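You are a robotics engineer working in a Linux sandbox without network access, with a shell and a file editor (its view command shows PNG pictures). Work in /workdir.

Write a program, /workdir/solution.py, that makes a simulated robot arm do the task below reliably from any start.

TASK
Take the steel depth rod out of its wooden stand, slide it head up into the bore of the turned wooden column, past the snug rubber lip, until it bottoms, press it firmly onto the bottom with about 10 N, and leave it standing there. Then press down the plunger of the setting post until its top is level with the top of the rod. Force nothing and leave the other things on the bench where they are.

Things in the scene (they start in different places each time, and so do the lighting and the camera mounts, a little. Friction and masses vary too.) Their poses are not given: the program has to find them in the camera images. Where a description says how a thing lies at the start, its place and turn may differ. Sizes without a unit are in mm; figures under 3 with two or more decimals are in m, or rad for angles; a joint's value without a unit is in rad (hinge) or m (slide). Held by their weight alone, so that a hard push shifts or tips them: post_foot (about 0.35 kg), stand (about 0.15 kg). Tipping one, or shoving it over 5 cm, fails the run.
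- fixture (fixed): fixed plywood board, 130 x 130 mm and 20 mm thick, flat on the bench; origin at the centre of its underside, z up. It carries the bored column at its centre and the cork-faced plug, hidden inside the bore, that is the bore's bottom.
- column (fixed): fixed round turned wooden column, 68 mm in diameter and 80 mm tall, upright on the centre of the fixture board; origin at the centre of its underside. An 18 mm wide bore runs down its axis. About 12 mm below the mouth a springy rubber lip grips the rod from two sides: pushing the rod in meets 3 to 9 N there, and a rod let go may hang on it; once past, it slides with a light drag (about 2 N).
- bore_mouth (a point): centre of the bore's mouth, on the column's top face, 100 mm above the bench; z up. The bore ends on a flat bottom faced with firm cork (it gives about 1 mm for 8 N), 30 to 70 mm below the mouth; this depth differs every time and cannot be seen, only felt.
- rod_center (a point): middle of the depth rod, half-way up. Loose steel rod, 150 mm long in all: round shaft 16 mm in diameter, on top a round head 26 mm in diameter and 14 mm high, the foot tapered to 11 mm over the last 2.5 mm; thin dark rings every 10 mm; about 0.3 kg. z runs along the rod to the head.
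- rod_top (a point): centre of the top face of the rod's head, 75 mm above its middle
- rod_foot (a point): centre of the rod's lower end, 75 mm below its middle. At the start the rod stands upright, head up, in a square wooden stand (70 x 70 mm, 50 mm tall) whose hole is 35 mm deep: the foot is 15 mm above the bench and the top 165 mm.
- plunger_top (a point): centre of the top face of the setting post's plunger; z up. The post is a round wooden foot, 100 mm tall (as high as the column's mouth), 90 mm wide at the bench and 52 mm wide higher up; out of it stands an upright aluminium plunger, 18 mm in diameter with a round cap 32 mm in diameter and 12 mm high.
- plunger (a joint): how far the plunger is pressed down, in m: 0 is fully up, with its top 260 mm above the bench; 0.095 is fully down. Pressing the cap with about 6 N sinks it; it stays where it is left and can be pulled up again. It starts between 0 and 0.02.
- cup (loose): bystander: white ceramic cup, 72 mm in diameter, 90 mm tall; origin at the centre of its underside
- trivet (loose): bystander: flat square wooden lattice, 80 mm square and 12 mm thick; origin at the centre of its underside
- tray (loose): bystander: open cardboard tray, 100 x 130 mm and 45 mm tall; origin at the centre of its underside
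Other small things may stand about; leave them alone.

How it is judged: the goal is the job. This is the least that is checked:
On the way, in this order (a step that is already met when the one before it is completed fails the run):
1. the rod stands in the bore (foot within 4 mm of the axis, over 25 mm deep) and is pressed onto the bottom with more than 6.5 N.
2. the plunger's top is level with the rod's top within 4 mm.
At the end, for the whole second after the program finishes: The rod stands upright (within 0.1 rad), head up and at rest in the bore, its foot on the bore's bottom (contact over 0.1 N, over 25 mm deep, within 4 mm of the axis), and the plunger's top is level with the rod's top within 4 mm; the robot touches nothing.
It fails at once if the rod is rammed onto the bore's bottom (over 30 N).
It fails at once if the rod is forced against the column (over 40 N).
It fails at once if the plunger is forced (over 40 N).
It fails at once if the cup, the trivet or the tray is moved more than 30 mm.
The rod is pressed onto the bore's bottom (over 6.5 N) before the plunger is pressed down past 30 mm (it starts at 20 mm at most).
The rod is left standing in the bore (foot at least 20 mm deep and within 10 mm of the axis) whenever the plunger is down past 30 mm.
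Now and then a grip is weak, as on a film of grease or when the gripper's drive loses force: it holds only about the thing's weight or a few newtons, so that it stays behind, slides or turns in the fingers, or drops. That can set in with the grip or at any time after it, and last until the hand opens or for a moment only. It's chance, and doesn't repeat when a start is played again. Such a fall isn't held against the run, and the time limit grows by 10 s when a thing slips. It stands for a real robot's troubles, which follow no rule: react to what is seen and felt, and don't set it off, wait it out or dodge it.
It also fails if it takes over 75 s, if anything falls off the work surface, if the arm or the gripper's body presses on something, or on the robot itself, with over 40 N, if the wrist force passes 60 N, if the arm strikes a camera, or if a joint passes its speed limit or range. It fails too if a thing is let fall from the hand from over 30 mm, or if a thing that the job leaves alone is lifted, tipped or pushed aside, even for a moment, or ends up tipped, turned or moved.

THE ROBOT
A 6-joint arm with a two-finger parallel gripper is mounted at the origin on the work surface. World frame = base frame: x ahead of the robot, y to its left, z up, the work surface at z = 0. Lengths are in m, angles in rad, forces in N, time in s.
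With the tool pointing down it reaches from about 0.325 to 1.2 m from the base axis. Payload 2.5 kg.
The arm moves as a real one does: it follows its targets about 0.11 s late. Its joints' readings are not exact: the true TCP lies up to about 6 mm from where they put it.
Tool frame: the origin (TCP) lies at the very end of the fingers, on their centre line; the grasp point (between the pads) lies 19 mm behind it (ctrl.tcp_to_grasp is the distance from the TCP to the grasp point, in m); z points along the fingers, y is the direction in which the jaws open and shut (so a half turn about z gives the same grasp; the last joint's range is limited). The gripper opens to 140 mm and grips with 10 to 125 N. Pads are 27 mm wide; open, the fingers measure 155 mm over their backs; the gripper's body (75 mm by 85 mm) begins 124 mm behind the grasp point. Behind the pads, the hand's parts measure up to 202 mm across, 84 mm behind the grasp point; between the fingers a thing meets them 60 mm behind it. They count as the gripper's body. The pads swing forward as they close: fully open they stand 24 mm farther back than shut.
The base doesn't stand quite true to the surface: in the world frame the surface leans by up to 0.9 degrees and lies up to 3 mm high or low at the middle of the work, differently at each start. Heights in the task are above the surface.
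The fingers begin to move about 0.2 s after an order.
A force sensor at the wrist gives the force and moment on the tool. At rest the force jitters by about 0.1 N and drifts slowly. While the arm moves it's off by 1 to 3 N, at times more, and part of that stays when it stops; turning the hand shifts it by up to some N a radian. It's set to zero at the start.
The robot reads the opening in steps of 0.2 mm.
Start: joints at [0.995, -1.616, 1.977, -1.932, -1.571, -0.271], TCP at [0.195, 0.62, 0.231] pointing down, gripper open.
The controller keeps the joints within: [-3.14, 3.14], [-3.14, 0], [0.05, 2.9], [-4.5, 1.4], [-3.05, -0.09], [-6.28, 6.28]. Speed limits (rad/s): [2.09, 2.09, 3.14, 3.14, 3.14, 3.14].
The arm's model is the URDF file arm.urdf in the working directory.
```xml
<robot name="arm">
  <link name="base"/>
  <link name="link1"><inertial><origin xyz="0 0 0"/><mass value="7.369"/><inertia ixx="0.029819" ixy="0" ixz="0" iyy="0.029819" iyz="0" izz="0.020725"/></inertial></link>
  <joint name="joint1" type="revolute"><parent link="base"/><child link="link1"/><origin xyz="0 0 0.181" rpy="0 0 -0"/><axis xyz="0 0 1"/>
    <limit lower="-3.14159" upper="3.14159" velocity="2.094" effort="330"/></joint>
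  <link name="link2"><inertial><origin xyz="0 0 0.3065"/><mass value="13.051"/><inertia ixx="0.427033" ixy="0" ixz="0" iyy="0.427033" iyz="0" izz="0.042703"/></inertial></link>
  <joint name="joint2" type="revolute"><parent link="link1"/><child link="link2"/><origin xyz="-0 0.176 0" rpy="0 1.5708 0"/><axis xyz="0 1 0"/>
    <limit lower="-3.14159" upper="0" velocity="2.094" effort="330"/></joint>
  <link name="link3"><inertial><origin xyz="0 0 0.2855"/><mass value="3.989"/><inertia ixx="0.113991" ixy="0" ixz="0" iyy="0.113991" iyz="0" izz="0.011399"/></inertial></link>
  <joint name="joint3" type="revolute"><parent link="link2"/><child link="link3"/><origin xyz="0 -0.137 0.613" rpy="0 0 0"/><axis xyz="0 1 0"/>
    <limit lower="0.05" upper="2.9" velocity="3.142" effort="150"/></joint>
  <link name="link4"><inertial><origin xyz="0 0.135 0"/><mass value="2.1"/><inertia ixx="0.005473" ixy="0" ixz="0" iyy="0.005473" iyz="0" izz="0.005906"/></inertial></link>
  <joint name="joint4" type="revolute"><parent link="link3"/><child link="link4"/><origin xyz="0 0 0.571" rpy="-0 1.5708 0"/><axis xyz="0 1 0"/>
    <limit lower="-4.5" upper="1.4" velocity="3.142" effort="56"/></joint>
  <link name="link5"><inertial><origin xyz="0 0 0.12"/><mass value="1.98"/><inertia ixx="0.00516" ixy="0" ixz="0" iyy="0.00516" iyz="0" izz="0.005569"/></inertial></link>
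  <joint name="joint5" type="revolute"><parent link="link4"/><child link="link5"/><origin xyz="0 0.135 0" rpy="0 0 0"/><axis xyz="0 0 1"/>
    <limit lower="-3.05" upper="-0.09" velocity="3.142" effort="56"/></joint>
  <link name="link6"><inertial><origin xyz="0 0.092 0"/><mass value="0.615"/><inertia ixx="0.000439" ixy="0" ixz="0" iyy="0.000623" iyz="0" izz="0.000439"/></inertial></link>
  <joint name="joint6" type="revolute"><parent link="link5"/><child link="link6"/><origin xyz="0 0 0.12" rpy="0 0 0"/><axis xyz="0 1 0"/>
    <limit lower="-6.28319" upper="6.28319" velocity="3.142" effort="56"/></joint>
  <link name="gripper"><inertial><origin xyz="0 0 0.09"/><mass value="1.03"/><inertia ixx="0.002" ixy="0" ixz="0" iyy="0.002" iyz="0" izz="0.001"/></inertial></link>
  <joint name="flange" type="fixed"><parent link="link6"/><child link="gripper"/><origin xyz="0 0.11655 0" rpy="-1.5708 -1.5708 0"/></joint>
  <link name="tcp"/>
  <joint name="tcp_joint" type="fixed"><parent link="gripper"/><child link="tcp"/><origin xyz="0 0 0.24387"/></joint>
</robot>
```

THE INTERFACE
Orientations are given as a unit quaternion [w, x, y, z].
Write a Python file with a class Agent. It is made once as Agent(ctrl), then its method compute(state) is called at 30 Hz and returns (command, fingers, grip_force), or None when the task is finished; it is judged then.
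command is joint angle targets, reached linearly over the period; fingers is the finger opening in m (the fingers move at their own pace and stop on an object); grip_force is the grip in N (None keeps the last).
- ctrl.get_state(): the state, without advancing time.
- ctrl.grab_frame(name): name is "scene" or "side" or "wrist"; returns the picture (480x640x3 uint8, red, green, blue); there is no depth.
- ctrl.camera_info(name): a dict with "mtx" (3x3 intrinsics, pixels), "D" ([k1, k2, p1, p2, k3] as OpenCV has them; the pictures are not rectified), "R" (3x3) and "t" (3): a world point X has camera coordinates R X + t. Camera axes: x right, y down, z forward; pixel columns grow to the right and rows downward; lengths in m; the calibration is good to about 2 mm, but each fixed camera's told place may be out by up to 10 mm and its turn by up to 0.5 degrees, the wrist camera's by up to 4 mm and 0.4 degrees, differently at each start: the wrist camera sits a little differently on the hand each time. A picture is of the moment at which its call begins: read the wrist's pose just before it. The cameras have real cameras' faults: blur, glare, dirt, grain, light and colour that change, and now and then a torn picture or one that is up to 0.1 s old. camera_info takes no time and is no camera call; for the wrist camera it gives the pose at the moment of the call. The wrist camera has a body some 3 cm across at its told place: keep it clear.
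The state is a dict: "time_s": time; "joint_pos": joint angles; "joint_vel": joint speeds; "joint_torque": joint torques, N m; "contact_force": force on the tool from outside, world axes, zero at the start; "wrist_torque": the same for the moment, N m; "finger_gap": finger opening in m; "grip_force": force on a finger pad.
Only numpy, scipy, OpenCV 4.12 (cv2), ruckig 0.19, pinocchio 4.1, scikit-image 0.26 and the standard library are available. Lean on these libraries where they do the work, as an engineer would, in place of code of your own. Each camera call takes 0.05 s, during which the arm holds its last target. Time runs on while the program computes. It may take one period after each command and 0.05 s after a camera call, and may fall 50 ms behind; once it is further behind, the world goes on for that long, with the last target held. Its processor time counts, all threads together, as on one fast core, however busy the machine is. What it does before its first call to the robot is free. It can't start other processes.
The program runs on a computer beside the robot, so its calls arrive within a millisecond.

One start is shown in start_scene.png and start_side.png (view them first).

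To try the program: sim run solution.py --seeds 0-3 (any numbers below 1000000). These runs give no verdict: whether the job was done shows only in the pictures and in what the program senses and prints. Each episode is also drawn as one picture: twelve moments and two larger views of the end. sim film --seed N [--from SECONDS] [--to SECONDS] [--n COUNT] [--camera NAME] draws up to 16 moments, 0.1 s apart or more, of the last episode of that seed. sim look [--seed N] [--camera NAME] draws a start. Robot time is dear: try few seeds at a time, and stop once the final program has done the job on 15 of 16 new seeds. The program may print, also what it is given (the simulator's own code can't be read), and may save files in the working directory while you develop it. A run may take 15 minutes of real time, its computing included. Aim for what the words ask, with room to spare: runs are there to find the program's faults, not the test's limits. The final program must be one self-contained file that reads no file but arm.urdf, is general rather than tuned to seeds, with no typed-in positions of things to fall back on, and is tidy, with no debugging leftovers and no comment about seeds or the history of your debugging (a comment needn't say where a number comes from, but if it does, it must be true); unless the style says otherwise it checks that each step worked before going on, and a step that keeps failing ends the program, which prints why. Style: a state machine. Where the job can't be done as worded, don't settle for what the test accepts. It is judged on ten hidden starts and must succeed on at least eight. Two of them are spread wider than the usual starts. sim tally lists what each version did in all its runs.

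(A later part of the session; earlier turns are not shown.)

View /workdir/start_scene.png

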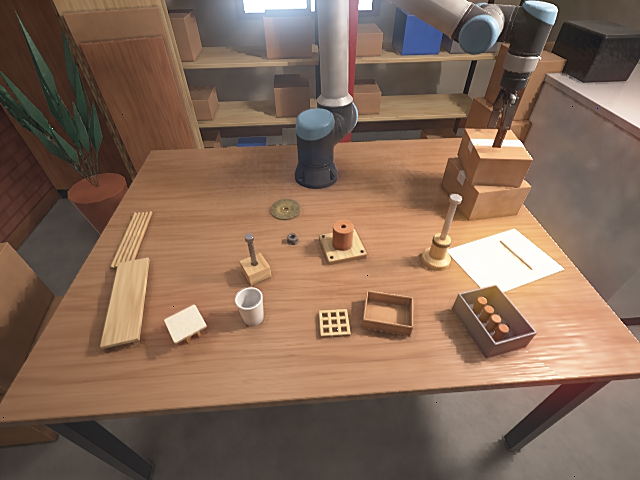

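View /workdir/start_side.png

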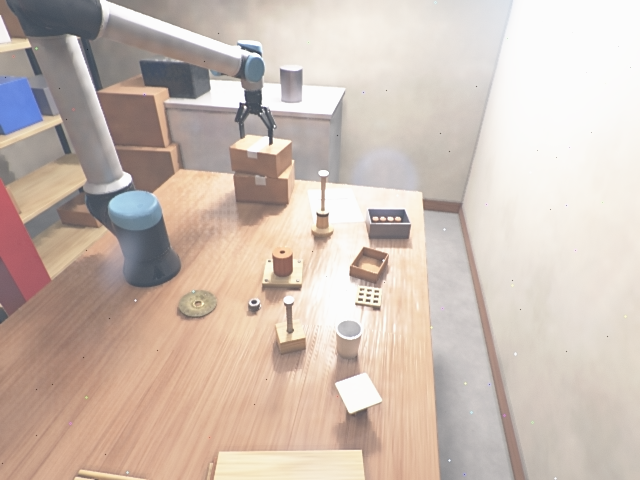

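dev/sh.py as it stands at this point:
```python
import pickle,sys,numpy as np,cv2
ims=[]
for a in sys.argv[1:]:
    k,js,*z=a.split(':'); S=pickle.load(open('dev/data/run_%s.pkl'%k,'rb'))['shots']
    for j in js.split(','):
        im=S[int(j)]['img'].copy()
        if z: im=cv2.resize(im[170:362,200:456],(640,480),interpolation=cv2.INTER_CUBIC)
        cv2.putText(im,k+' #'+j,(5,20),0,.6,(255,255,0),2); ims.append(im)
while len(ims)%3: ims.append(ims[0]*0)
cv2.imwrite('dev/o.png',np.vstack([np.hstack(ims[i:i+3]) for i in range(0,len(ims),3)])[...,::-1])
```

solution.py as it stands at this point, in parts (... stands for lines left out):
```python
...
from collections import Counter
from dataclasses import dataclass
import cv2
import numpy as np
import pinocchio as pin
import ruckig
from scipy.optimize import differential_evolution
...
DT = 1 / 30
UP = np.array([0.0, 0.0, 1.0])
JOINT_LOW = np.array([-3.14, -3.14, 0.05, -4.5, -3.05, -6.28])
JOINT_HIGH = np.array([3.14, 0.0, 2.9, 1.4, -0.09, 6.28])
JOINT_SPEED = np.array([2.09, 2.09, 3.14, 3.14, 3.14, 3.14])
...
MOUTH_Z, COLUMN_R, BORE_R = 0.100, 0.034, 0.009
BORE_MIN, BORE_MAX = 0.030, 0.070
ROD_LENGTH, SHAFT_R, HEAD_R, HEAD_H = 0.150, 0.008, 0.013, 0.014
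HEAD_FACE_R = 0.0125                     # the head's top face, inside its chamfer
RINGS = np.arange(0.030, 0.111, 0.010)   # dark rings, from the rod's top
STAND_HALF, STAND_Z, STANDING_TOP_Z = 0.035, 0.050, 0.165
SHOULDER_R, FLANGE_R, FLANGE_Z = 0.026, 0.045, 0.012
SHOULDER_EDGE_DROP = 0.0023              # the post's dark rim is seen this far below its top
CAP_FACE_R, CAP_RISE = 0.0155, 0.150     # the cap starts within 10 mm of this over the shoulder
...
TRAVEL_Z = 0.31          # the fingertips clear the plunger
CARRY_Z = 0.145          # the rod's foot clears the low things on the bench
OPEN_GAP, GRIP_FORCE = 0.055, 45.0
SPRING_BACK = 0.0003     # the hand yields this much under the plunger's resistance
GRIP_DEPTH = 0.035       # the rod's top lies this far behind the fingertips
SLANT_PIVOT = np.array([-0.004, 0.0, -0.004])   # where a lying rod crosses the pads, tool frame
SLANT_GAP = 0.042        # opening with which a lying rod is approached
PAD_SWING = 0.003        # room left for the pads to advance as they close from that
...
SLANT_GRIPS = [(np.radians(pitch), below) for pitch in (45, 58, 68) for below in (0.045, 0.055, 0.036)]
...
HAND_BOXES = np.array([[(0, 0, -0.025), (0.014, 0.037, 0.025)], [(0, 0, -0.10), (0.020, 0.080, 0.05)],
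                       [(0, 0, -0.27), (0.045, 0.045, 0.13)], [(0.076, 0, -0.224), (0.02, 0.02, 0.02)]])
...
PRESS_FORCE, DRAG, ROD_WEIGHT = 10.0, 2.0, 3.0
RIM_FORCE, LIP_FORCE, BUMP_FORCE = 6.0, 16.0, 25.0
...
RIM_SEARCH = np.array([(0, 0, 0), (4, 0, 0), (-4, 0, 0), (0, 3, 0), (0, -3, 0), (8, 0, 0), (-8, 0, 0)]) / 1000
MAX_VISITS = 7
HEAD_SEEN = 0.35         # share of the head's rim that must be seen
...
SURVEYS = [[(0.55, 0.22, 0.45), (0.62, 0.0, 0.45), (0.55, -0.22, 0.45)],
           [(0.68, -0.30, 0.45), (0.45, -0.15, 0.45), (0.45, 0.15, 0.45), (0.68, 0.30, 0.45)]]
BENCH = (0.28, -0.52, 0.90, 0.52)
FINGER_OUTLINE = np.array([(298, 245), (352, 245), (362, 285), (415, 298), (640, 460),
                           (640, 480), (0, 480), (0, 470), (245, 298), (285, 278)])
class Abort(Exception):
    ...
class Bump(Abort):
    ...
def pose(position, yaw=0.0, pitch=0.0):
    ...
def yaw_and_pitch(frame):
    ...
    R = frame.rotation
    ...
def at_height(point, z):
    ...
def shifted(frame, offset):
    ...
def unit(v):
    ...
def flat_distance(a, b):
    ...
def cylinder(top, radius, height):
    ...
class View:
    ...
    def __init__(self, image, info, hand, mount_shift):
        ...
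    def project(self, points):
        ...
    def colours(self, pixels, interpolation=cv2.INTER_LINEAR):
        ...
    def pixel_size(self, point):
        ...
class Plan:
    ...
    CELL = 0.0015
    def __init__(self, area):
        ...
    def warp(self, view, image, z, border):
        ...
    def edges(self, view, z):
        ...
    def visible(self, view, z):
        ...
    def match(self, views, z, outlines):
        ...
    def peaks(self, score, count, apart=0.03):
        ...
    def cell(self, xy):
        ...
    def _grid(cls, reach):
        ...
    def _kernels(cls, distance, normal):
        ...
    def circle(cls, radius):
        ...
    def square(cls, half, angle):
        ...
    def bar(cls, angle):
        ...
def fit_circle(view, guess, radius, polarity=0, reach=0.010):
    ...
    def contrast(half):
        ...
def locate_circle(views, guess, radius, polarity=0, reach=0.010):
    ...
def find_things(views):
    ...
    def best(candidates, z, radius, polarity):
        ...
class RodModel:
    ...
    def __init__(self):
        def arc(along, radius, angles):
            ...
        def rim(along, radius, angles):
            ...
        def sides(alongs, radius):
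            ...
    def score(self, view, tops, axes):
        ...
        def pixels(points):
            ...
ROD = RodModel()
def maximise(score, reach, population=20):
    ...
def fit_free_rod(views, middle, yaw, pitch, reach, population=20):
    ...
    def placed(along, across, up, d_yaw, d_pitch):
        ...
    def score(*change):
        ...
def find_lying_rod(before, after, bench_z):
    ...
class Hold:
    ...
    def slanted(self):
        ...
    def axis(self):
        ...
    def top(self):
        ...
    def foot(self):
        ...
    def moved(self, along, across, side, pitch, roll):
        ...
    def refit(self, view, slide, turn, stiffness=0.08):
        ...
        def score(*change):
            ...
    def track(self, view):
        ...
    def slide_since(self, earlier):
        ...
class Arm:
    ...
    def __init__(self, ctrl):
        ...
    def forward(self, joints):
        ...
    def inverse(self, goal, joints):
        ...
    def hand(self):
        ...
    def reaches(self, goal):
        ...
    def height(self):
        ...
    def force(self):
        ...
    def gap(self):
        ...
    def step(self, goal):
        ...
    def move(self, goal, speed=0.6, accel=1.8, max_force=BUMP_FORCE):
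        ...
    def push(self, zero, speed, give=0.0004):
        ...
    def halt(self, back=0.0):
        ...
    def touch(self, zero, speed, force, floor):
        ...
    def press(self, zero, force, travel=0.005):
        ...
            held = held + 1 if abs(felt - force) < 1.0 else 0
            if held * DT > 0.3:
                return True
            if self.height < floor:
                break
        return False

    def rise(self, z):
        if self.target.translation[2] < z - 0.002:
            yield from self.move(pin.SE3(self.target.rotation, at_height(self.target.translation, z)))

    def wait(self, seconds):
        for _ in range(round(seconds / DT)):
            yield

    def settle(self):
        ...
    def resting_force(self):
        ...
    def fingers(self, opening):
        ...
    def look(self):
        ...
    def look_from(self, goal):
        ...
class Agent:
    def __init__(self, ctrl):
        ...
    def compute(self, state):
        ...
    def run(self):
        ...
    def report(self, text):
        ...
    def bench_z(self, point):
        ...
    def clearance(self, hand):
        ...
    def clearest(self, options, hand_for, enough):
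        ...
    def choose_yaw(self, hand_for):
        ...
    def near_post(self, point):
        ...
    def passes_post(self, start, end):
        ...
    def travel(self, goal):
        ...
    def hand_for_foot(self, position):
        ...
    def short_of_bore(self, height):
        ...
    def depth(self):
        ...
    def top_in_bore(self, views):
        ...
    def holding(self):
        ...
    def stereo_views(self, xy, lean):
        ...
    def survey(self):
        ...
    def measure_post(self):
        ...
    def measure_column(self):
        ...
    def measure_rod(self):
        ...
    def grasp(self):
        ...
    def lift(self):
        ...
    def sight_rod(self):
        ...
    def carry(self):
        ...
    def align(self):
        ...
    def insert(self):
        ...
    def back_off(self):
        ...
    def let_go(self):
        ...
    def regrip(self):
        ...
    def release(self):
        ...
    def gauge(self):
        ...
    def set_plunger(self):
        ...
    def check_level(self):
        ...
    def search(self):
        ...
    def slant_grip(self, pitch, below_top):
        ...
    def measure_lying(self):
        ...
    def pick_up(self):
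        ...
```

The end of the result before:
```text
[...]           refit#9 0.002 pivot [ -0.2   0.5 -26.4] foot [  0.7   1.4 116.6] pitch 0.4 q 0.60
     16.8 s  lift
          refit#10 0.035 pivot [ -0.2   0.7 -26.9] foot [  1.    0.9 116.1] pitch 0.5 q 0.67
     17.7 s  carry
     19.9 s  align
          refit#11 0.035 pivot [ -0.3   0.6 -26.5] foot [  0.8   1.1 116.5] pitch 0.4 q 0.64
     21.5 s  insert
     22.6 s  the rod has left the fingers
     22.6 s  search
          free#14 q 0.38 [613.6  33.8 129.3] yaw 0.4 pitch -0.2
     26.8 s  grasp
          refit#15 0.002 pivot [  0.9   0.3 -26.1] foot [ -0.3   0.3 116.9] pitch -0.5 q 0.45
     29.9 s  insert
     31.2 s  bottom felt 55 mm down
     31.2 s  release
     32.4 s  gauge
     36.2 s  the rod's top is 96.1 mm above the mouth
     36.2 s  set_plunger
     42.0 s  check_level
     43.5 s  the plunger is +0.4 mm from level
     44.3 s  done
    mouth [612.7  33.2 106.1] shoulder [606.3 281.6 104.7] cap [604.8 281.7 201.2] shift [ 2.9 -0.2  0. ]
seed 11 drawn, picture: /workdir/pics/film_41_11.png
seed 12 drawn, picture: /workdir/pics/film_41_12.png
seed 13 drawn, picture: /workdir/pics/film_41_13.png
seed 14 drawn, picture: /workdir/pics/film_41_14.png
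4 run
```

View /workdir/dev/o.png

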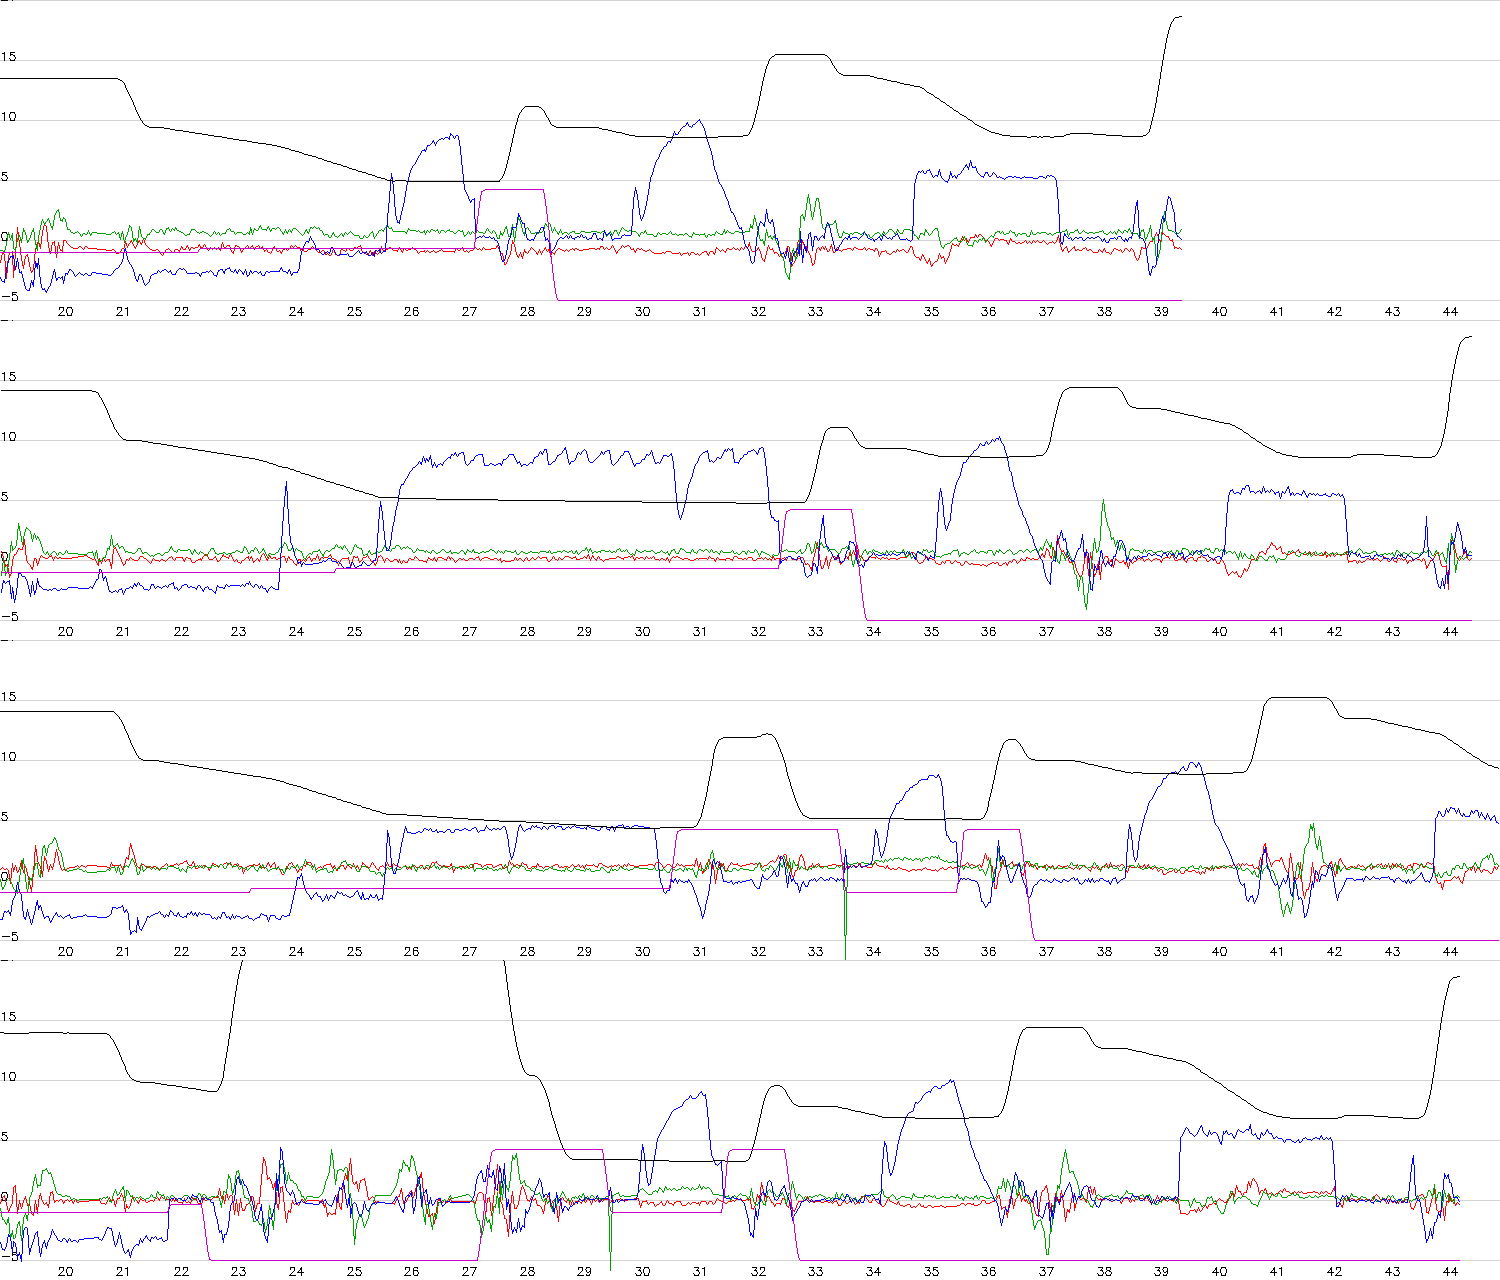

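```bash
cd /workdir; sed -n '1,66p' solution.py; sed -n '/^class Agent/,$p' solution.py; awk 'length>115{print FILENAME": "FNR": "length}' solution.py
```

```text
"""Seat the depth rod in the column's bore, then set the plunger level with its top.

Everything is found with the wrist camera by its known shape; depths and heights
that matter are felt. Each state of the machine is a generator that yields once
per control period and returns the next state.
"""
from collections import Counter
from dataclasses import dataclass

import cv2
import numpy as np
import pinocchio as pin
import ruckig
from scipy.optimize import differential_evolution

cv2.setNumThreads(1)

DT = 1 / 30
UP = np.array([0.0, 0.0, 1.0])
JOINT_LOW = np.array([-3.14, -3.14, 0.05, -4.5, -3.05, -6.28])
JOINT_HIGH = np.array([3.14, 0.0, 2.9, 1.4, -0.09, 6.28])
JOINT_SPEED = np.array([2.09, 2.09, 3.14, 3.14, 3.14, 3.14])

# Shapes of the things (m).
MOUTH_Z, COLUMN_R, BORE_R = 0.100, 0.034, 0.009
BORE_MIN, BORE_MAX = 0.030, 0.070
ROD_LENGTH, SHAFT_R, HEAD_R, HEAD_H = 0.150, 0.008, 0.013, 0.014
HEAD_FACE_R = 0.0125                     # the head's top face, inside its chamfer
RINGS = np.arange(0.030, 0.111, 0.010)   # dark rings, from the rod's top
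STAND_HALF, STAND_Z, STANDING_TOP_Z = 0.035, 0.050, 0.165
SHOULDER_R, FLANGE_R, FLANGE_Z = 0.026, 0.045, 0.012
SHOULDER_EDGE_DROP = 0.0023              # the post's dark rim is seen this far below its top
CAP_FACE_R, CAP_RISE = 0.0155, 0.150     # the cap starts within 10 mm of this over the shoulder

# Hand and motion.
TRAVEL_Z = 0.31          # the fingertips clear the plunger
CARRY_Z = 0.145          # the rod's foot clears the low things on the bench
OPEN_GAP, GRIP_FORCE = 0.055, 45.0
SPRING_BACK = 0.0003     # the hand yields this much under the plunger's resistance
GRIP_DEPTH = 0.035       # the rod's top lies this far behind the fingertips
SLANT_PIVOT = np.array([-0.004, 0.0, -0.004])   # where a lying rod crosses the pads, tool frame
SLANT_GAP = 0.042        # opening with which a lying rod is approached
PAD_SWING = 0.003        # room left for the pads to advance as they close from that
# Ways to pinch a lying rod, best first: its pitch in the hand, distance from its top.
SLANT_GRIPS = [(np.radians(pitch), below) for pitch in (45, 58, 68) for below in (0.045, 0.055, 0.036)]
# The open hand and its camera as boxes in the tool frame: (centre, half sizes).
HAND_BOXES = np.array([[(0, 0, -0.025), (0.014, 0.037, 0.025)], [(0, 0, -0.10), (0.020, 0.080, 0.05)],
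                       [(0, 0, -0.27), (0.045, 0.045, 0.13)], [(0.076, 0, -0.224), (0.02, 0.02, 0.02)]])

# Forces (N).
PRESS_FORCE, DRAG, ROD_WEIGHT = 10.0, 2.0, 3.0
RIM_FORCE, LIP_FORCE, BUMP_FORCE = 6.0, 16.0, 25.0

# Offsets tried in turn when the rod meets the rim, first along the camera's line of sight.
RIM_SEARCH = np.array([(0, 0, 0), (4, 0, 0), (-4, 0, 0), (0, 3, 0), (0, -3, 0), (8, 0, 0), (-8, 0, 0)]) / 1000
MAX_VISITS = 7
HEAD_SEEN = 0.35         # share of the head's rim that must be seen

# Survey: hand positions, bench area searched (x0, y0, x1, y1), outline of the shut fingers (px).
SURVEYS = [[(0.55, 0.22, 0.45), (0.62, 0.0, 0.45), (0.55, -0.22, 0.45)],
           [(0.68, -0.30, 0.45), (0.45, -0.15, 0.45), (0.45, 0.15, 0.45), (0.68, 0.30, 0.45)]]
BENCH = (0.28, -0.52, 0.90, 0.52)
FINGER_OUTLINE = np.array([(298, 245), (352, 245), (362, 285), (415, 298), (640, 460),
                           (640, 480), (0, 480), (0, 470), (245, 298), (285, 278)])


class Agent:
    def __init__(self, ctrl):
        self.arm = Arm(ctrl)
        self.survey_views = []
        self.rough = {}         # xy of each thing from the survey
        self.mouth = None       # centre of the bore's mouth
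        self.shoulder = None    # centre of the post's wooden top
        self.cap = None         # centre of the plunger's top
        self.rod_top = None     # centre of the rod's top where it stands free
        self.hold = None
        self.yaw = 0.0
        self.aim = None         # the mouth as seen from the pose in which the rod goes in
        self.zero = None        # wrist force with the rod hanging free
        self.lying = None       # middle, yaw and pitch of a fallen rod
        self.grip = None        # how to pick it up: its pitch in the hand, distance from its top
        self.misses = 0         # times the rod has met the rim
        self.level = None       # fingertip height at which the plunger is level with the rod
        self.machine = self.run()

    def compute(self, state):
        self.arm.state = state
        try:
            next(self.machine)
        except StopIteration:
            return None
        return self.arm.joints, self.arm.opening, GRIP_FORCE

    def run(self):
        state, visits = self.survey, Counter()
        try:
            while state is not None:
                visits[state] += 1
                if visits[state] > MAX_VISITS:
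                    raise Abort("this step keeps failing")
                self.report(state.__name__)
                state = yield from state()
            self.report("done")
        except Abort as reason:
            self.report(f"giving up in {state.__name__}: {reason}")
            yield from self.arm.wait(0.3)

    def report(self, text):
        print(f"{self.arm.state['time_s']:5.1f} s  {text}")

    # -- geometry

    def bench_z(self, point):
        """Height of the bench at a point, given its lean between the column and the post."""
        span = self.shoulder - self.mouth
        share = (point[:2] - self.mouth[:2]) @ span[:2] / (span[:2] @ span[:2])
        return self.mouth[2] - MOUTH_Z + share * span[2]

    def clearance(self, hand):
        """Least distance from the open hand to the post, the column and the stand (< 0 inside)."""
        stand = at_height(self.rough["rod"], self.bench_z(self.rough["rod"]) + STAND_Z)
        points = np.vstack([cylinder(self.cap, CAP_FACE_R, 0.16), cylinder(self.shoulder, SHOULDER_R, MOUTH_Z),
                            cylinder(self.shoulder + (FLANGE_Z - MOUTH_Z) * UP, FLANGE_R, FLANGE_Z),
                            cylinder(self.mouth, COLUMN_R, MOUTH_Z), cylinder(stand, 1.3 * STAND_HALF, STAND_Z)])
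        local = (points - hand.translation) @ hand.rotation
        outside = abs(local[:, None] - HAND_BOXES[:, 0]) - HAND_BOXES[:, 1]
        return (np.linalg.norm(np.maximum(outside, 0), axis=2) + np.minimum(outside.max(2), 0)).min()

    def clearest(self, options, hand_for, enough):
        """The first option whose hand pose is reachable and clear, or else the clearest one."""
        rated = []
        for option in options:
            hand = hand_for(option)
            if self.arm.reaches(hand):
                rated.append((self.clearance(hand), option))
                if rated[-1][0] > enough:
                    break
        if not rated or max(rated)[0] < -0.003:
            raise Abort("there is no room for the hand")
        return max(rated)[1]

    def choose_yaw(self, hand_for):
        self.yaw = self.clearest(np.radians([0, 30, -30, 60, -60, 90, -90]), hand_for, enough=0.02)

    def near_post(self, point):
        return flat_distance(point, self.shoulder) < 0.14

    def passes_post(self, start, end):
        return any(self.near_post(point) for point in np.linspace(start, end, 20))

    def travel(self, goal):
        """Bring the empty hand to a pose, over the top of the plunger if that is in the way."""
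        arm = self.arm
        if self.passes_post(arm.target.translation, goal.translation) and goal.translation[2] < TRAVEL_Z:
            yield from arm.rise(TRAVEL_Z)
            yield from arm.move(pin.SE3(goal.rotation, at_height(goal.translation, TRAVEL_Z)))
        yield from arm.move(goal)

    def hand_for_foot(self, position):
        """Hand pose that holds the rod upright with its foot at `position`."""
        return pose(position, self.yaw) * self.hold.foot.inverse()

    def short_of_bore(self, height):
        """Hand pose with the rod's foot over the column but not hiding the bore from the camera."""
        return self.hand_for_foot(pose(self.aim, self.yaw).act(np.array([-0.024 + 0.25 * min(height, 0.05), 0, -height])))

    def depth(self):
        return self.aim[2] - (self.arm.hand * self.hold.foot).translation[2]

    def top_in_bore(self, views):
        """The rod's top if the views show it standing in the bore, else None."""
        middle = self.mouth + (ROD_LENGTH / 2 - 0.040) * UP
        score, middle, _, _ = fit_free_rod(views, middle, 0.0, 0.0, (0.002, 0.002, 0.036, 0.01, 0.01))
        return at_height(self.mouth, middle[2] + ROD_LENGTH / 2) if score > 0.3 else None

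    def holding(self):
        return 0.010 < self.arm.gap < 0.030

    def stereo_views(self, xy, lean):
        """Two views placed alike around any thing, so that their errors cancel between things."""
        first = np.sign(self.arm.target.translation[1] - xy[1]) or 1.0
        views = []
        for side in (first, -first):
            views.append((yield from self.arm.look_from(pose([xy[0] - lean, xy[1] + 0.11 * side, TRAVEL_Z]))))
        return views

    # -- states

    def survey(self):
        """Find the three things roughly from high above."""
        arm = self.arm
        spots = SURVEYS[1] if self.survey_views else SURVEYS[0]
        yield from arm.rise(0.36)
        arm.opening = 0.0
        views = []
        for spot in spots:
            views.append((yield from arm.look_from(pose(spot))))
        self.survey_views = self.survey_views[:len(SURVEYS[0])] + views
        found = find_things(self.survey_views)
        missing = [name for name, (score, _) in found.items() if score < 0.17]
        if missing:
            self.report(f"not seen: {', '.join(missing)}")
            return self.survey
        self.rough = {name: xy for name, (_, xy) in found.items()}
        return self.measure_post

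    def measure_post(self):
        xy = self.rough["post"]
        for lean in (0.01, 0.03):
            views = yield from self.stereo_views(xy, lean)
            rim = locate_circle(views, at_height(xy, MOUTH_Z), SHOULDER_R, polarity=-1)
            if rim is None:
                continue
            self.shoulder = rim + SHOULDER_EDGE_DROP * UP
            self.cap = locate_circle(views, self.shoulder + CAP_RISE * UP, CAP_FACE_R)
            if self.cap is not None and flat_distance(self.cap, rim) < 0.008:
                return self.measure_column
        self.report("no clear view of the post")
        return self.survey

    def measure_column(self):
        xy = self.rough["column"]
        for lean in (0.01, 0.03):
            views = yield from self.stereo_views(xy, lean)
            self.mouth = locate_circle(views, at_height(xy, MOUTH_Z), BORE_R, polarity=1)
            if self.mouth is not None:
                rise = self.shoulder[2] - self.mouth[2]
                if abs(rise) < 0.003 + 0.02 * flat_distance(self.mouth, self.shoulder):
                    return self.measure_rod
        self.report("no clear view of the bore")
        return self.survey

    def measure_rod(self):
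        """Look at the head twice, a quarter turn apart: that also finds the camera's true place."""
        arm, xy = self.arm, self.rough["rod"]
        guess = at_height(xy, self.bench_z(xy) + STANDING_TOP_Z)
        above = at_height(xy, TRAVEL_Z if self.near_post(xy) else guess[2] + 0.045)
        self.choose_yaw(lambda yaw: pose(guess - GRIP_DEPTH * UP, yaw))
        arm.opening = OPEN_GAP
        views = []
        for yaw in (self.yaw - np.copysign(np.pi / 2, self.yaw or -xy[1]), self.yaw):
            yield from self.travel(pose(above, yaw))
            views.append((yield from arm.look()))
        (first, first_fit), (second, second_fit) = (fit_circle(v, guess, HEAD_FACE_R, reach=0.014) for v in views)
        turn = (views[0].hand.rotation - views[1].hand.rotation)[:2, :2]
        shift = np.r_[np.linalg.solve(turn, (second - first)[:2]), 0]
        if min(first_fit, second_fit) < HEAD_SEEN or np.linalg.norm(shift) > 0.012:
            self.report("no clear view of the rod")
            return self.survey
        arm.mount_shift = arm.mount_shift + shift
        self.rod_top = second + views[1].hand.rotation @ shift
        for point in (self.mouth, self.shoulder, self.cap):
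            point += pose([0, 0, 0]).rotation @ shift
        return self.grasp

    def grasp(self):
        """Pinch the head of the standing rod from above."""
        arm = self.arm
        in_bore = flat_distance(self.rod_top, self.mouth) < COLUMN_R
        self.choose_yaw(lambda yaw: pose(self.rod_top - (0.07 if in_bore else GRIP_DEPTH) * UP, yaw))
        arm.opening = OPEN_GAP
        yield from self.travel(pose(self.rod_top + 0.030 * UP, self.yaw))
        yield from arm.move(pose(self.rod_top - GRIP_DEPTH * UP, self.yaw), speed=0.15, accel=0.8, max_force=12)
        self.zero = (yield from arm.resting_force()) - ROD_WEIGHT * UP
        yield from arm.fingers(0.0)
        if not self.holding():
            self.report("the fingers missed the head")
            yield from arm.fingers(OPEN_GAP)
            return self.search
        expected = Hold(np.array([0, 0, HEAD_H / 2 - GRIP_DEPTH]), HEAD_H / 2)
        self.hold, _ = expected.refit((yield from arm.look()), slide=0.002, turn=0.05, stiffness=0.02)
        self.aim = self.mouth
        return self.insert if in_bore else self.lift

    def lift(self):
        """Draw the rod part of the way out of the stand and see that it came along."""
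        arm, start = self.arm, self.arm.target
        yield from arm.move(shifted(start, 0.020 * UP), accel=0.6)
        hold = self.hold.track((yield from arm.look()))
        slid = hold.slide_since(self.hold)
        if slid < 0.005 and self.holding() and arm.state["grip_force"] > GRIP_FORCE / 2:
            self.hold = hold
            return self.carry
        self.report(f"weak grip: the rod slid {slid * 1000:.0f} mm")
        yield from arm.move(shifted(start, np.clip(slid, 0, 0.020) * UP), speed=0.03, accel=0.3)
        yield from arm.fingers(OPEN_GAP)
        yield from arm.rise(self.rod_top[2] + 0.030)
        return self.sight_rod

    def sight_rod(self):
        """Find the head again once the rod is back in its stand."""
        self.arm.opening = OPEN_GAP
        yield from self.travel(pose(self.rod_top + 0.030 * UP, self.yaw))
        top, seen = fit_circle((yield from self.arm.look()), self.rod_top, HEAD_FACE_R)
        if seen < HEAD_SEEN:
            return self.search
        self.rod_top = top
        return self.grasp

    def carry(self):
        """Bring the rod upright over the column, short of the bore so that the camera sees both."""
        arm, start = self.arm, self.arm.target.translation
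        z = self.mouth[2] - MOUTH_Z + (TRAVEL_Z if self.passes_post(start, self.mouth) else CARRY_Z)
        yield from arm.move(pin.SE3(arm.target.rotation, at_height(start, self.hand_for_foot(z * UP).translation[2])),
                            speed=0.35, accel=1.0)
        if not self.holding():
            self.report("the rod stayed behind")
            return self.measure_lying if self.hold.slanted else self.sight_rod
        self.choose_yaw(lambda yaw: pose(self.mouth - BORE_MAX * UP, yaw) * self.hold.foot.inverse())
        self.aim, self.misses = self.mouth, 0
        for height in (z - self.mouth[2], CARRY_Z - MOUTH_Z):
            if self.holding():
                yield from arm.move(self.short_of_bore(height), speed=0.4, accel=0.9)
        return self.align

    def align(self):
        """See the rod and the bore in one picture, and put the one just over the other."""
        arm = self.arm
        self.zero = yield from arm.resting_force()
        view = yield from arm.look()
        if not self.holding():
            self.report("the rod has left the fingers")
            return self.search
        before, self.hold = self.hold, self.hold.track(view)
        if abs(self.hold.slide_since(before)) > 0.005:
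            self.report("the rod has slid in the fingers")
        if abs(self.hold.pitch - before.pitch) > 0.04:
            self.report("the rod has turned in the fingers")
            yield from arm.move(self.short_of_bore(0.035), speed=0.2, accel=0.5)
            return self.align
        if not self.hold.slanted:
            bore, seen = fit_circle(view, self.aim, BORE_R, polarity=1, reach=0.005)
            self.aim = bore if seen > 0.6 else self.aim
        elif not self.misses:
            # Seen at a slant, the bore's distance needs a second view.
            side = arm.target.rotation[:, 1]
            aside = -0.07 * np.sign(side @ (self.shoulder - self.mouth)) * side
            yield from arm.move(shifted(arm.target, aside), accel=0.9)
            bore = locate_circle([view, (yield from arm.look())], self.mouth, BORE_R, polarity=1, reach=0.012)
            self.aim = self.aim if bore is None else bore
        offset = pose(self.aim, self.yaw).rotation @ RIM_SEARCH[self.misses]
        try:
            yield from arm.move(self.hand_for_foot(self.aim + offset + 0.007 * UP), speed=0.15, accel=0.6, max_force=12)
        except Bump:
            return self.back_off
        yield from arm.settle()
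        return self.insert

    def insert(self):
        """Feel the rod in past the rim and the lip, and press it onto the bottom."""
        arm, drag, felt = self.arm, DRAG, 0.0
        last_free = self.depth()
        while self.holding():
            depth = self.depth()
            at_rim, at_lip = depth < 0.007, depth < BORE_MIN - 0.006
            if at_lip and felt > (RIM_FORCE if at_rim else LIP_FORCE):
                yield from arm.halt(back=0.001)
                return self.back_off
            if not at_lip and felt > drag + 3:
                yield from arm.halt()
                if (yield from arm.press(self.zero, PRESS_FORCE + drag)):
                    self.report(f"bottom felt {self.depth() * 1000:.0f} mm down")
                    return self.release
            felt = (arm.force - self.zero)[2]
            if felt < drag + 1.2:
                last_free = self.depth()
            if self.depth() - last_free > 0.006 or depth > BORE_MAX + 0.008:
                # Lasting resistance: either the rod rubs in the bore or the hand slides down it.
                before, self.hold = self.hold, self.hold.track((yield from arm.look()))
                if self.hold.slide_since(before) < -0.004:
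                    self.report("the rod slides in the fingers")
                    return self.back_off if self.depth() < 0.005 else self.regrip
                if depth > BORE_MAX + 0.008:
                    return self.regrip
                self.hold, drag, last_free = before, np.clip(felt, drag, PRESS_FORCE), depth
            felt = yield from arm.push(self.zero, 0.007 if at_rim else 0.014)
        self.report("the rod has left the fingers")
        return self.search

    def back_off(self):
        """Lift the rod off the rim, to try a little to one side."""
        self.misses += 1
        if self.misses == len(RIM_SEARCH):
            raise Abort("the rod won't go into the bore")
        yield from self.arm.move(shifted(self.arm.target, (max(self.depth(), 0) + 0.012) * UP), accel=0.6)
        yield from self.arm.move(self.short_of_bore(0.025), accel=0.9)
        return self.align

    def let_go(self):
        """Leave the rod in the bore and bring the open hand upright above it."""
        arm = self.arm
        self.rod_top = self.mouth + (ROD_LENGTH - self.depth()) * UP
        yield from arm.move(shifted(arm.target, 0.001 * UP))
        yield from arm.fingers(OPEN_GAP)
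        yield from arm.rise(self.rod_top[2] + 0.025)
        yield from arm.move(pose(self.rod_top + 0.025 * UP, self.yaw))

    def regrip(self):
        """The rod rests on the lip or the bottom, but the grip is too weak to push it."""
        yield from self.let_go()
        top = self.top_in_bore([(yield from self.arm.look())])
        if top is None:
            return self.search
        self.rod_top = top
        return self.grasp

    def release(self):
        yield from self.let_go()
        return self.gauge

    def gauge(self):
        """Press the rod home with the shut fingertips and feel the height it rests at."""
        arm = self.arm
        arm.opening = 0.0
        yield from arm.move(pose(self.rod_top + 0.009 * UP, self.yaw))
        yield from arm.fingers(0.0)
        zero = yield from arm.resting_force()
        lowest = self.mouth[2] + ROD_LENGTH - BORE_MAX - 0.010
        if not (yield from arm.touch(zero, 0.010, 2.5, lowest)):
            self.report("the rod isn't in the bore")
            return self.search
        yield from arm.halt()
        if not (yield from arm.press(zero, PRESS_FORCE)):
            self.rod_top[2] = arm.height
            return self.gauge
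        pressed = arm.height
        while (yield from arm.push(zero, -0.003)) > 1.0 and arm.height < pressed + 0.002:
            pass
        rise = arm.height - self.mouth[2]
        self.report(f"the rod's top is {rise * 1000:.1f} mm above the mouth")
        if rise > ROD_LENGTH - BORE_MIN + 0.010:
            raise Abort("the rod is stuck short of the bottom")
        self.level = self.shoulder[2] + rise
        return self.set_plunger

    def set_plunger(self):
        """Press the plunger down until the fingertips are as high over the post as they were over the column."""
        arm = self.arm
        self.yaw = self.yaw if flat_distance(self.cap, self.mouth) < 0.14 else 0.0
        yield from arm.rise(self.cap[2] + 0.025)
        yield from arm.move(pose(self.cap + 0.025 * UP, self.yaw))
        yield from arm.move(pose(self.cap + 0.009 * UP, self.yaw))
        zero = yield from arm.resting_force()
        if not (yield from arm.touch(zero, 0.010, 2.5, max(self.cap[2] - 0.012, self.level))):
            raise Abort("the plunger isn't where it was seen")
        while (left := arm.target.translation[2] - self.level + SPRING_BACK) > 1e-5:
            speed = min(0.03, 0.003 + 3 * left, left / DT)
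            if (yield from arm.push(zero, speed, give=0.0015)) > BUMP_FORCE:
                yield from arm.halt(back=0.002)
                raise Abort("the plunger is stuck")
        yield from arm.settle()
        return self.check_level

    def check_level(self):
        """Touch the plunger lightly to see where it stayed."""
        arm = self.arm
        yield from arm.move(shifted(arm.target, 0.003 * UP))
        zero = yield from arm.resting_force()
        touched = yield from arm.touch(zero, 0.003, 1.5, self.level - 0.003)
        self.cap = at_height(arm.target.translation, arm.height)
        error = self.cap[2] - self.level
        yield from arm.halt(back=0.001)
        self.report(f"the plunger is {error * 1000:+.1f} mm from level")
        if error > 0.0015:
            return self.set_plunger
        yield from arm.rise(TRAVEL_Z)
        yield from arm.settle()
        if not touched:
            raise Abort("the plunger has sunk too far")
        return None

    # -- states after a fall

    def search(self):
        """Survey the bench again to see where the rod has got to."""
        arm, before = self.arm, self.survey_views[:len(SURVEYS[0])]
        yield from arm.rise(0.33)
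        arm.opening = 0.0
        order = slice(None, None, 1 if arm.target.translation[1] > 0 else -1)
        views = []
        for spot in SURVEYS[0][order]:
            views.append((yield from arm.look_from(pose(spot))))
        views = views[order]
        top = self.top_in_bore(views)
        if top is not None:
            self.rod_top = top
            return self.grasp
        score, xy = find_things(views)["rod"]
        if score > 0.22 and flat_distance(xy, self.rough["rod"]) < 0.05:
            self.rough["rod"], self.rod_top = xy, at_height(xy, self.bench_z(xy) + STANDING_TOP_Z)
            self.choose_yaw(lambda yaw: pose(self.rod_top, yaw))
            return self.sight_rod
        score, *self.lying = find_lying_rod(before, views, self.mouth[2] - MOUTH_Z)
        return self.measure_lying if score > 0.28 else self.search

    def slant_grip(self, pitch, below_top):
        """Hand pose that pinches the lying rod's shaft, with the rod pitched by `pitch` in the hand."""
        middle, yaw, rod_pitch = self.lying
        pinched = pose(middle, yaw, rod_pitch).act((below_top - ROD_LENGTH / 2) * UP)
        hand = pose(pinched, yaw, rod_pitch - pitch)
        return shifted(hand, -hand.rotation @ SLANT_PIVOT)

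    def measure_lying(self):
        """Look at the fallen rod from two sides with the hand slanted as it will grip."""
        arm = self.arm
        grips = [grip for grip in SLANT_GRIPS if grip != self.grip]
        self.grip = self.clearest(grips, lambda grip: self.slant_grip(*grip), enough=0.010)
        hand = self.slant_grip(*self.grip)
        stations = [shifted(hand, hand.rotation @ [-0.02, side, -0.19]) for side in (-0.055, 0.055)]
        if self.passes_post(stations[0].translation, stations[1].translation):
            stations = [pin.SE3(hand.rotation, at_height(s.translation, TRAVEL_Z)) for s in stations]
        arm.opening = SLANT_GAP
        views = []
        for station in stations:
            yield from self.travel(station)
            views.append((yield from arm.look()))
        score, *self.lying = fit_free_rod(views, *self.lying, (0.012, 0.008, 0.008, 0.08, 0.08), population=40)
        return self.pick_up if score > 0.32 else self.search

    def pick_up(self):
        """Pinch the fallen rod with the hand slanted, so that it can then be turned upright."""
        arm, (pitch, below_top) = self.arm, self.grip
        hand = self.slant_grip(pitch, below_top)
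        yield from arm.move(pin.SE3(hand.rotation, at_height(hand.translation, arm.target.translation[2])))
        yield from arm.move(shifted(hand, 0.024 * UP), speed=0.25, accel=0.8, max_force=12)
        zero = yield from arm.resting_force()
        if not (yield from arm.touch(zero, 0.012, 2.0, hand.translation[2] + 0.005)):
            yield from arm.touch(zero, 0.006, 2.0, hand.translation[2] - 0.005)
        yield from arm.halt(back=PAD_SWING)
        yield from arm.fingers(0.0)
        if not self.holding():
            self.report("the fingers missed the rod")
            yield from arm.fingers(OPEN_GAP)
            return self.search
        pivot = arm.hand.actInv(hand.act(SLANT_PIVOT)) * [1, 0, 1]
        self.hold = Hold(pivot, below_top, pitch)
        return self.carry
solution.py: 733: 122
solution.py: 872: 118
solution.py: 911: 120
```

```bash
cd /workdir; cat dev/ed.py - > dev/e5.py <<'E'
between("    def insert(self)","    def back_off",'''    def insert(self):
        """Feel the rod in past the rim and the lip, and press it onto the bottom."""
        arm, drag, felt = self.arm, DRAG, 0.0
        last_free, deadline = self.depth(), arm.state["time_s"] + 25
        while self.holding():
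            if arm.state["time_s"] > deadline:
                raise Abort("the rod makes no headway")
            depth = self.depth()
            at_rim, past_lip = depth < 0.007, depth > BORE_MIN - 0.006
            if not past_lip and felt > (RIM_FORCE if at_rim else LIP_FORCE):
                yield from arm.halt(back=0.001)
                return self.insert if (yield from self.slipped()) and self.depth() > 0.007 else self.back_off
            if past_lip and felt > drag + 3:
                yield from arm.halt()
                if (yield from arm.press(self.zero, PRESS_FORCE + drag)):
                    self.report(f"bottom felt {self.depth() * 1000:.0f} mm down")
                    return self.release
            felt = (arm.force - self.zero)[2]
            if felt < drag + 1.2:
                last_free = self.depth()
            too_deep = depth > BORE_MAX + 0.008
            if too_deep or self.depth() - last_free > 0.006:
                # Lasting resistance: either the hand slides down the rod or the rod rubs in the bore.
                if (yield from self.slipped()) or too_deep:
                    return self.back_off if self.depth() < 0.005 else self.regrip
                drag, last_free = np.clip(felt, drag, PRESS_FORCE), self.depth()
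            felt = yield from arm.push(self.zero, 0.007 if at_rim else 0.014)
        self.report("the rod has left the fingers")
        return self.search

''')
between("    def let_go(self)","    def regrip","")
rep("    def stereo_views(self, xy, lean):",'''    def slipped(self):
        """Look whether the rod has slid in the fingers; if so, take over its new place."""
        hold = self.hold.track((yield from self.arm.look()))
        if abs(hold.slide_since(self.hold)) < 0.004:
            return False
        self.report(f"the rod has slid {hold.slide_since(self.hold) * 1000:.0f} mm in the fingers")
        self.hold = hold
        return True

    def let_go(self, depth):
        """Leave the rod in the bore, about `depth` down, and bring the open hand upright above it."""
        arm = self.arm
        self.rod_top = self.mouth + (ROD_LENGTH - depth) * UP
        yield from arm.move(shifted(arm.target, 0.001 * UP))
        yield from arm.fingers(OPEN_GAP)
        yield from arm.rise(self.rod_top[2] + 0.025)
        yield from arm.move(pose(self.rod_top + 0.025 * UP, self.yaw))

    def stereo_views(self, xy, back):''')
rep("            views.append((yield from self.arm.look_from(pose([xy[0] - lean, xy[1] + 0.11 * side, TRAVEL_Z]))))",
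    "            station = pose([xy[0] - back, xy[1] + 0.11 * side, TRAVEL_Z])\n            views.append((yield from self.arm.look_from(station)))")
s=s.replace("for lean in (0.01, 0.03)","for back in (0.01, 0.03)").replace("self.stereo_views(xy, lean)","self.stereo_views(xy, back)")
rep('''        yield from self.let_go()
        top =''','''        yield from self.let_go(self.depth())
        top =''')
rep('''        yield from self.let_go()
        return self.gauge''','''        """Let go of the seated rod, allowing for its having slid up in the fingers."""
        depth = self.depth()
        yield from self.slipped()
        yield from self.let_go(min(depth, self.depth()))
        return self.gauge''')
rep("self.rod_top + 0.009 * UP","self.rod_top + 0.011 * UP")
rep("self.cap + 0.009 * UP","self.cap + 0.010 * UP")
rep("        self.yaw = self.yaw if flat_distance(self.cap, self.mouth) < 0.14 else 0.0\n","")
rep("rated.append((self.clearance(hand), option))","rated.append((self.clearance(hand) - 0.0003 * len(rated), option))")
rep('''        self.choose_yaw(lambda yaw: pose(self.rod_top - (0.07 if in_bore else GRIP_DEPTH) * UP, yaw))
''','''        lowest_top = self.mouth + (ROD_LENGTH - BORE_MAX) * UP if in_bore else self.rod_top
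        self.choose_yaw(lambda yaw: pose(lowest_top - GRIP_DEPTH * UP, yaw))
''')
rep("if score > 0.3 else None","if score > 0.28 else None")
rep('''        return self.hand_for_foot(pose(self.aim, self.yaw).act(np.array([-0.024 + 0.25 * min(height, 0.05), 0, -height])))''',
'''        offset = np.array([-0.024 + 0.25 * min(height, 0.05), 0, -height])
        return self.hand_for_foot(pose(self.aim, self.yaw).act(offset))''')
rep('''        yield from arm.move(pin.SE3(arm.target.rotation, at_height(start, self.hand_for_foot(z * UP).translation[2])),
                            speed=0.35, accel=1.0)
''','''        yield from arm.rise(self.hand_for_foot(z * UP).translation[2], speed=0.35, accel=1.0)
''')
rep('''    def rise(self, z):
        if self.target.translation[2] < z - 0.002:
            yield from self.move(pin.SE3(self.target.rotation, at_height(self.target.translation, z)))
''','''    def rise(self, z, **limits):
        if self.target.translation[2] < z - 0.002:
            yield from self.move(shifted(self.target, (z - self.target.translation[2]) * UP), **limits)
''')
rep('''        offset = pose(self.aim, self.yaw).rotation @ RIM_SEARCH[self.misses]
        try:
            yield from arm.move(self.hand_for_foot(self.aim + offset + 0.007 * UP), speed=0.15, accel=0.6, max_force=12)
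        except Bump:
            return self.back_off
''','''        entry = pose(self.aim, self.yaw).act(RIM_SEARCH[self.misses]) + 0.007 * UP
        try:
            yield from arm.move(self.hand_for_foot(entry), speed=0.15, accel=0.6, max_force=12)
        except Bump:
            yield from self.slipped()
            return self.back_off
''')
rep('''    def measure_post(self):
''','''    def measure_post(self):
        """Place the post's wooden top and the plunger's cap in space."""
''')
rep('''    def measure_column(self):
''','''    def measure_column(self):
        """Place the bore's mouth; its height against the post's top shows how the bench leans."""
''')
rep("    # -- geometry\n","    # -- helpers\n")
rep("        self.hold = None\n        self.yaw = 0.0\n","        self.hold = None        # how it sits in the hand\n        self.yaw = 0.0          # turn of the hand for the step in progress\n")
save()
E
python3 dev/e5.py; cat > dev/t6.py <<'E'
import sys,pickle,glob,time; sys.path.insert(0,'.')
from solution import *
np.set_printoptions(precision=1,suppress=True,linewidth=200)
def V(s): return View(s['img'],s['info'],pin.SE3(s['T']),s['ms'])
for k in ('-0.0253','-0.0117','-0.0545','-0.0830','-0.0483','-0.0354'):
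    S=pickle.load(open('dev/data/run_%s.pkl'%k,'rb'))['shots']
    h,_=Hold(np.array([0,0,-.028]),.007).refit(V(S[9]),.002,.05,.02); v=V(S[11]); h=h.track(v)
    print(k,*[(h.moved(*np.array([a,0,0,p,0])).track(v).foot.translation-h.foot.translation)*1e3 for a,p in ((-.02,0),(.01,0),(0,.1),(0,-.2),(-.012,.25),(-.025,-.06))])
E
OMP_NUM_THREADS=1 python3 dev/t6.py; sim run solution.py --seeds 100-107 | grep -v -e " s  [a-z_]*$" -e printed
```

```text
-0.0253 [ 0.  -0.   0.1] [-0.1 -0.1  0.1] [-0.1  0.   0.2] [-0.4  0.1  1.9] [ 1.  -0.3 -5.1] [-0.5  0.1  4.1]
-0.0117 [ 0.   0.  -0.2] [-0.1  0.1  0.3] [ 0.1  0.  -0.1] [-0.   0.1 -0.2] [ 0.7 -0.2 -5. ] [-0.6  0.1  3.7]
-0.0545 [-0.1 -0.   0.1] [ 0.1 -0.  -0.1] [-0. -0. -0.] [-0.3 -0.   1.4] [ 0.8  0.1 -4.5] [-0.6  0.1  4. ]
-0.0830 [ 0.  -0.   0.1] [-0.1  0.   0.3] [0.1 0.1 0. ] [-0. -0.  0.] [ 1.4  0.1 -5.5] [-0.5  0.1  3.5]
-0.0483 [-0.   0.1  0.1] [ 0.  -0.  -0.1] [-0.1  0.   0.3] [-0.1 -0.   0.6] [ 0.9 -0.1 -5. ] [-1.   0.   5.3]
-0.0354 [ 0.1 -0.  -0. ] [0.  0.  0.1] [0.  0.1 0.2] [ 0.2 -0.  -0.4] [ 1.   0.2 -5.1] [-0.5  0.1  3.8]
seed 100: ran (42.09 s, 1.64 s of it while the program computed)
  peaks (forces smoothed over 0.04 s; joint_speed as a share of its limit): {'wrist_N': 9.71, 'joint_speed': 0.63}
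     26.8 s  bottom felt 45 mm down
     32.9 s  the rod's top is 106.0 mm above the mouth
     40.0 s  the plunger is +0.2 mm from level
seed 101: ran (41.8 s, 1.45 s of it while the program computed)
  peaks (forces smoothed over 0.04 s; joint_speed as a share of its limit): {'wrist_N': 9.71, 'joint_speed': 0.63}
     26.0 s  bottom felt 34 mm down
     32.6 s  the rod's top is 115.3 mm above the mouth
     39.7 s  the plunger is +0.3 mm from level
seed 102: ran (41.03 s, 1.58 s of it while the program computed)
  peaks (forces smoothed over 0.04 s; joint_speed as a share of its limit): {'wrist_N': 9.55, 'joint_speed': 0.69}
     26.3 s  bottom felt 33 mm down
     32.0 s  the rod's top is 121.0 mm above the mouth
     39.0 s  the plunger is +0.3 mm from level
seed 103: ran (43.46 s, 1.44 s of it while the program computed)
  peaks (forces smoothed over 0.04 s; joint_speed as a share of its limit): {'wrist_N': 9.66, 'joint_speed': 0.63}
     27.5 s  bottom felt 47 mm down
     33.7 s  the rod's top is 105.8 mm above the mouth
     41.4 s  the plunger is +0.3 mm from level
seed 104: ran (43.13 s, 1.68 s of it while the program computed)
  peaks (forces smoothed over 0.04 s; joint_speed as a share of its limit): {'wrist_N': 9.7, 'joint_speed': 0.65}
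     27.0 s  bottom felt 48 mm down
     33.3 s  the rod's top is 103.0 mm above the mouth
     41.0 s  the plunger is +0.2 mm from level
seed 105: ran (43.75 s, 1.7 s of it while the program computed)
  peaks (forces smoothed over 0.04 s; joint_speed as a share of its limit): {'wrist_N': 9.49, 'joint_speed': 0.63}
     27.9 s  bottom felt 48 mm down
     34.2 s  the rod's top is 101.2 mm above the mouth
     41.6 s  the plunger is +0.2 mm from level
seed 106: ran (44.28 s, 1.62 s of it while the program computed)
  peaks (forces smoothed over 0.04 s; joint_speed as a share of its limit): {'wrist_N': 9.69, 'joint_speed': 0.63}
     27.5 s  bottom felt 59 mm down
     34.0 s  the rod's top is 90.1 mm above the mouth
     42.1 s  the plunger is +0.3 mm from level
seed 107: ran (44.04 s, 1.52 s of it while the program computed)
  peaks (forces smoothed over 0.04 s; joint_speed as a share of its limit): {'wrist_N': 9.64, 'joint_speed': 0.63}
     28.3 s  bottom felt 65 mm down
     34.2 s  the rod's top is 87.3 mm above the mouth
     41.9 s  the plunger is +0.3 mm from level
seed 100 drawn, picture: /workdir/pics/film_49_100.png
seed 101 drawn, picture: /workdir/pics/film_49_101.png
seed 102 drawn, picture: /workdir/pics/film_49_102.png
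seed 103 drawn, picture: /workdir/pics/film_49_103.png
seed 104 drawn, picture: /workdir/pics/film_49_104.png
seed 105 drawn, picture: /workdir/pics/film_49_105.png
seed 106 drawn, picture: /workdir/pics/film_49_106.png
seed 107 drawn, picture: /workdir/pics/film_49_107.png
8 run
```

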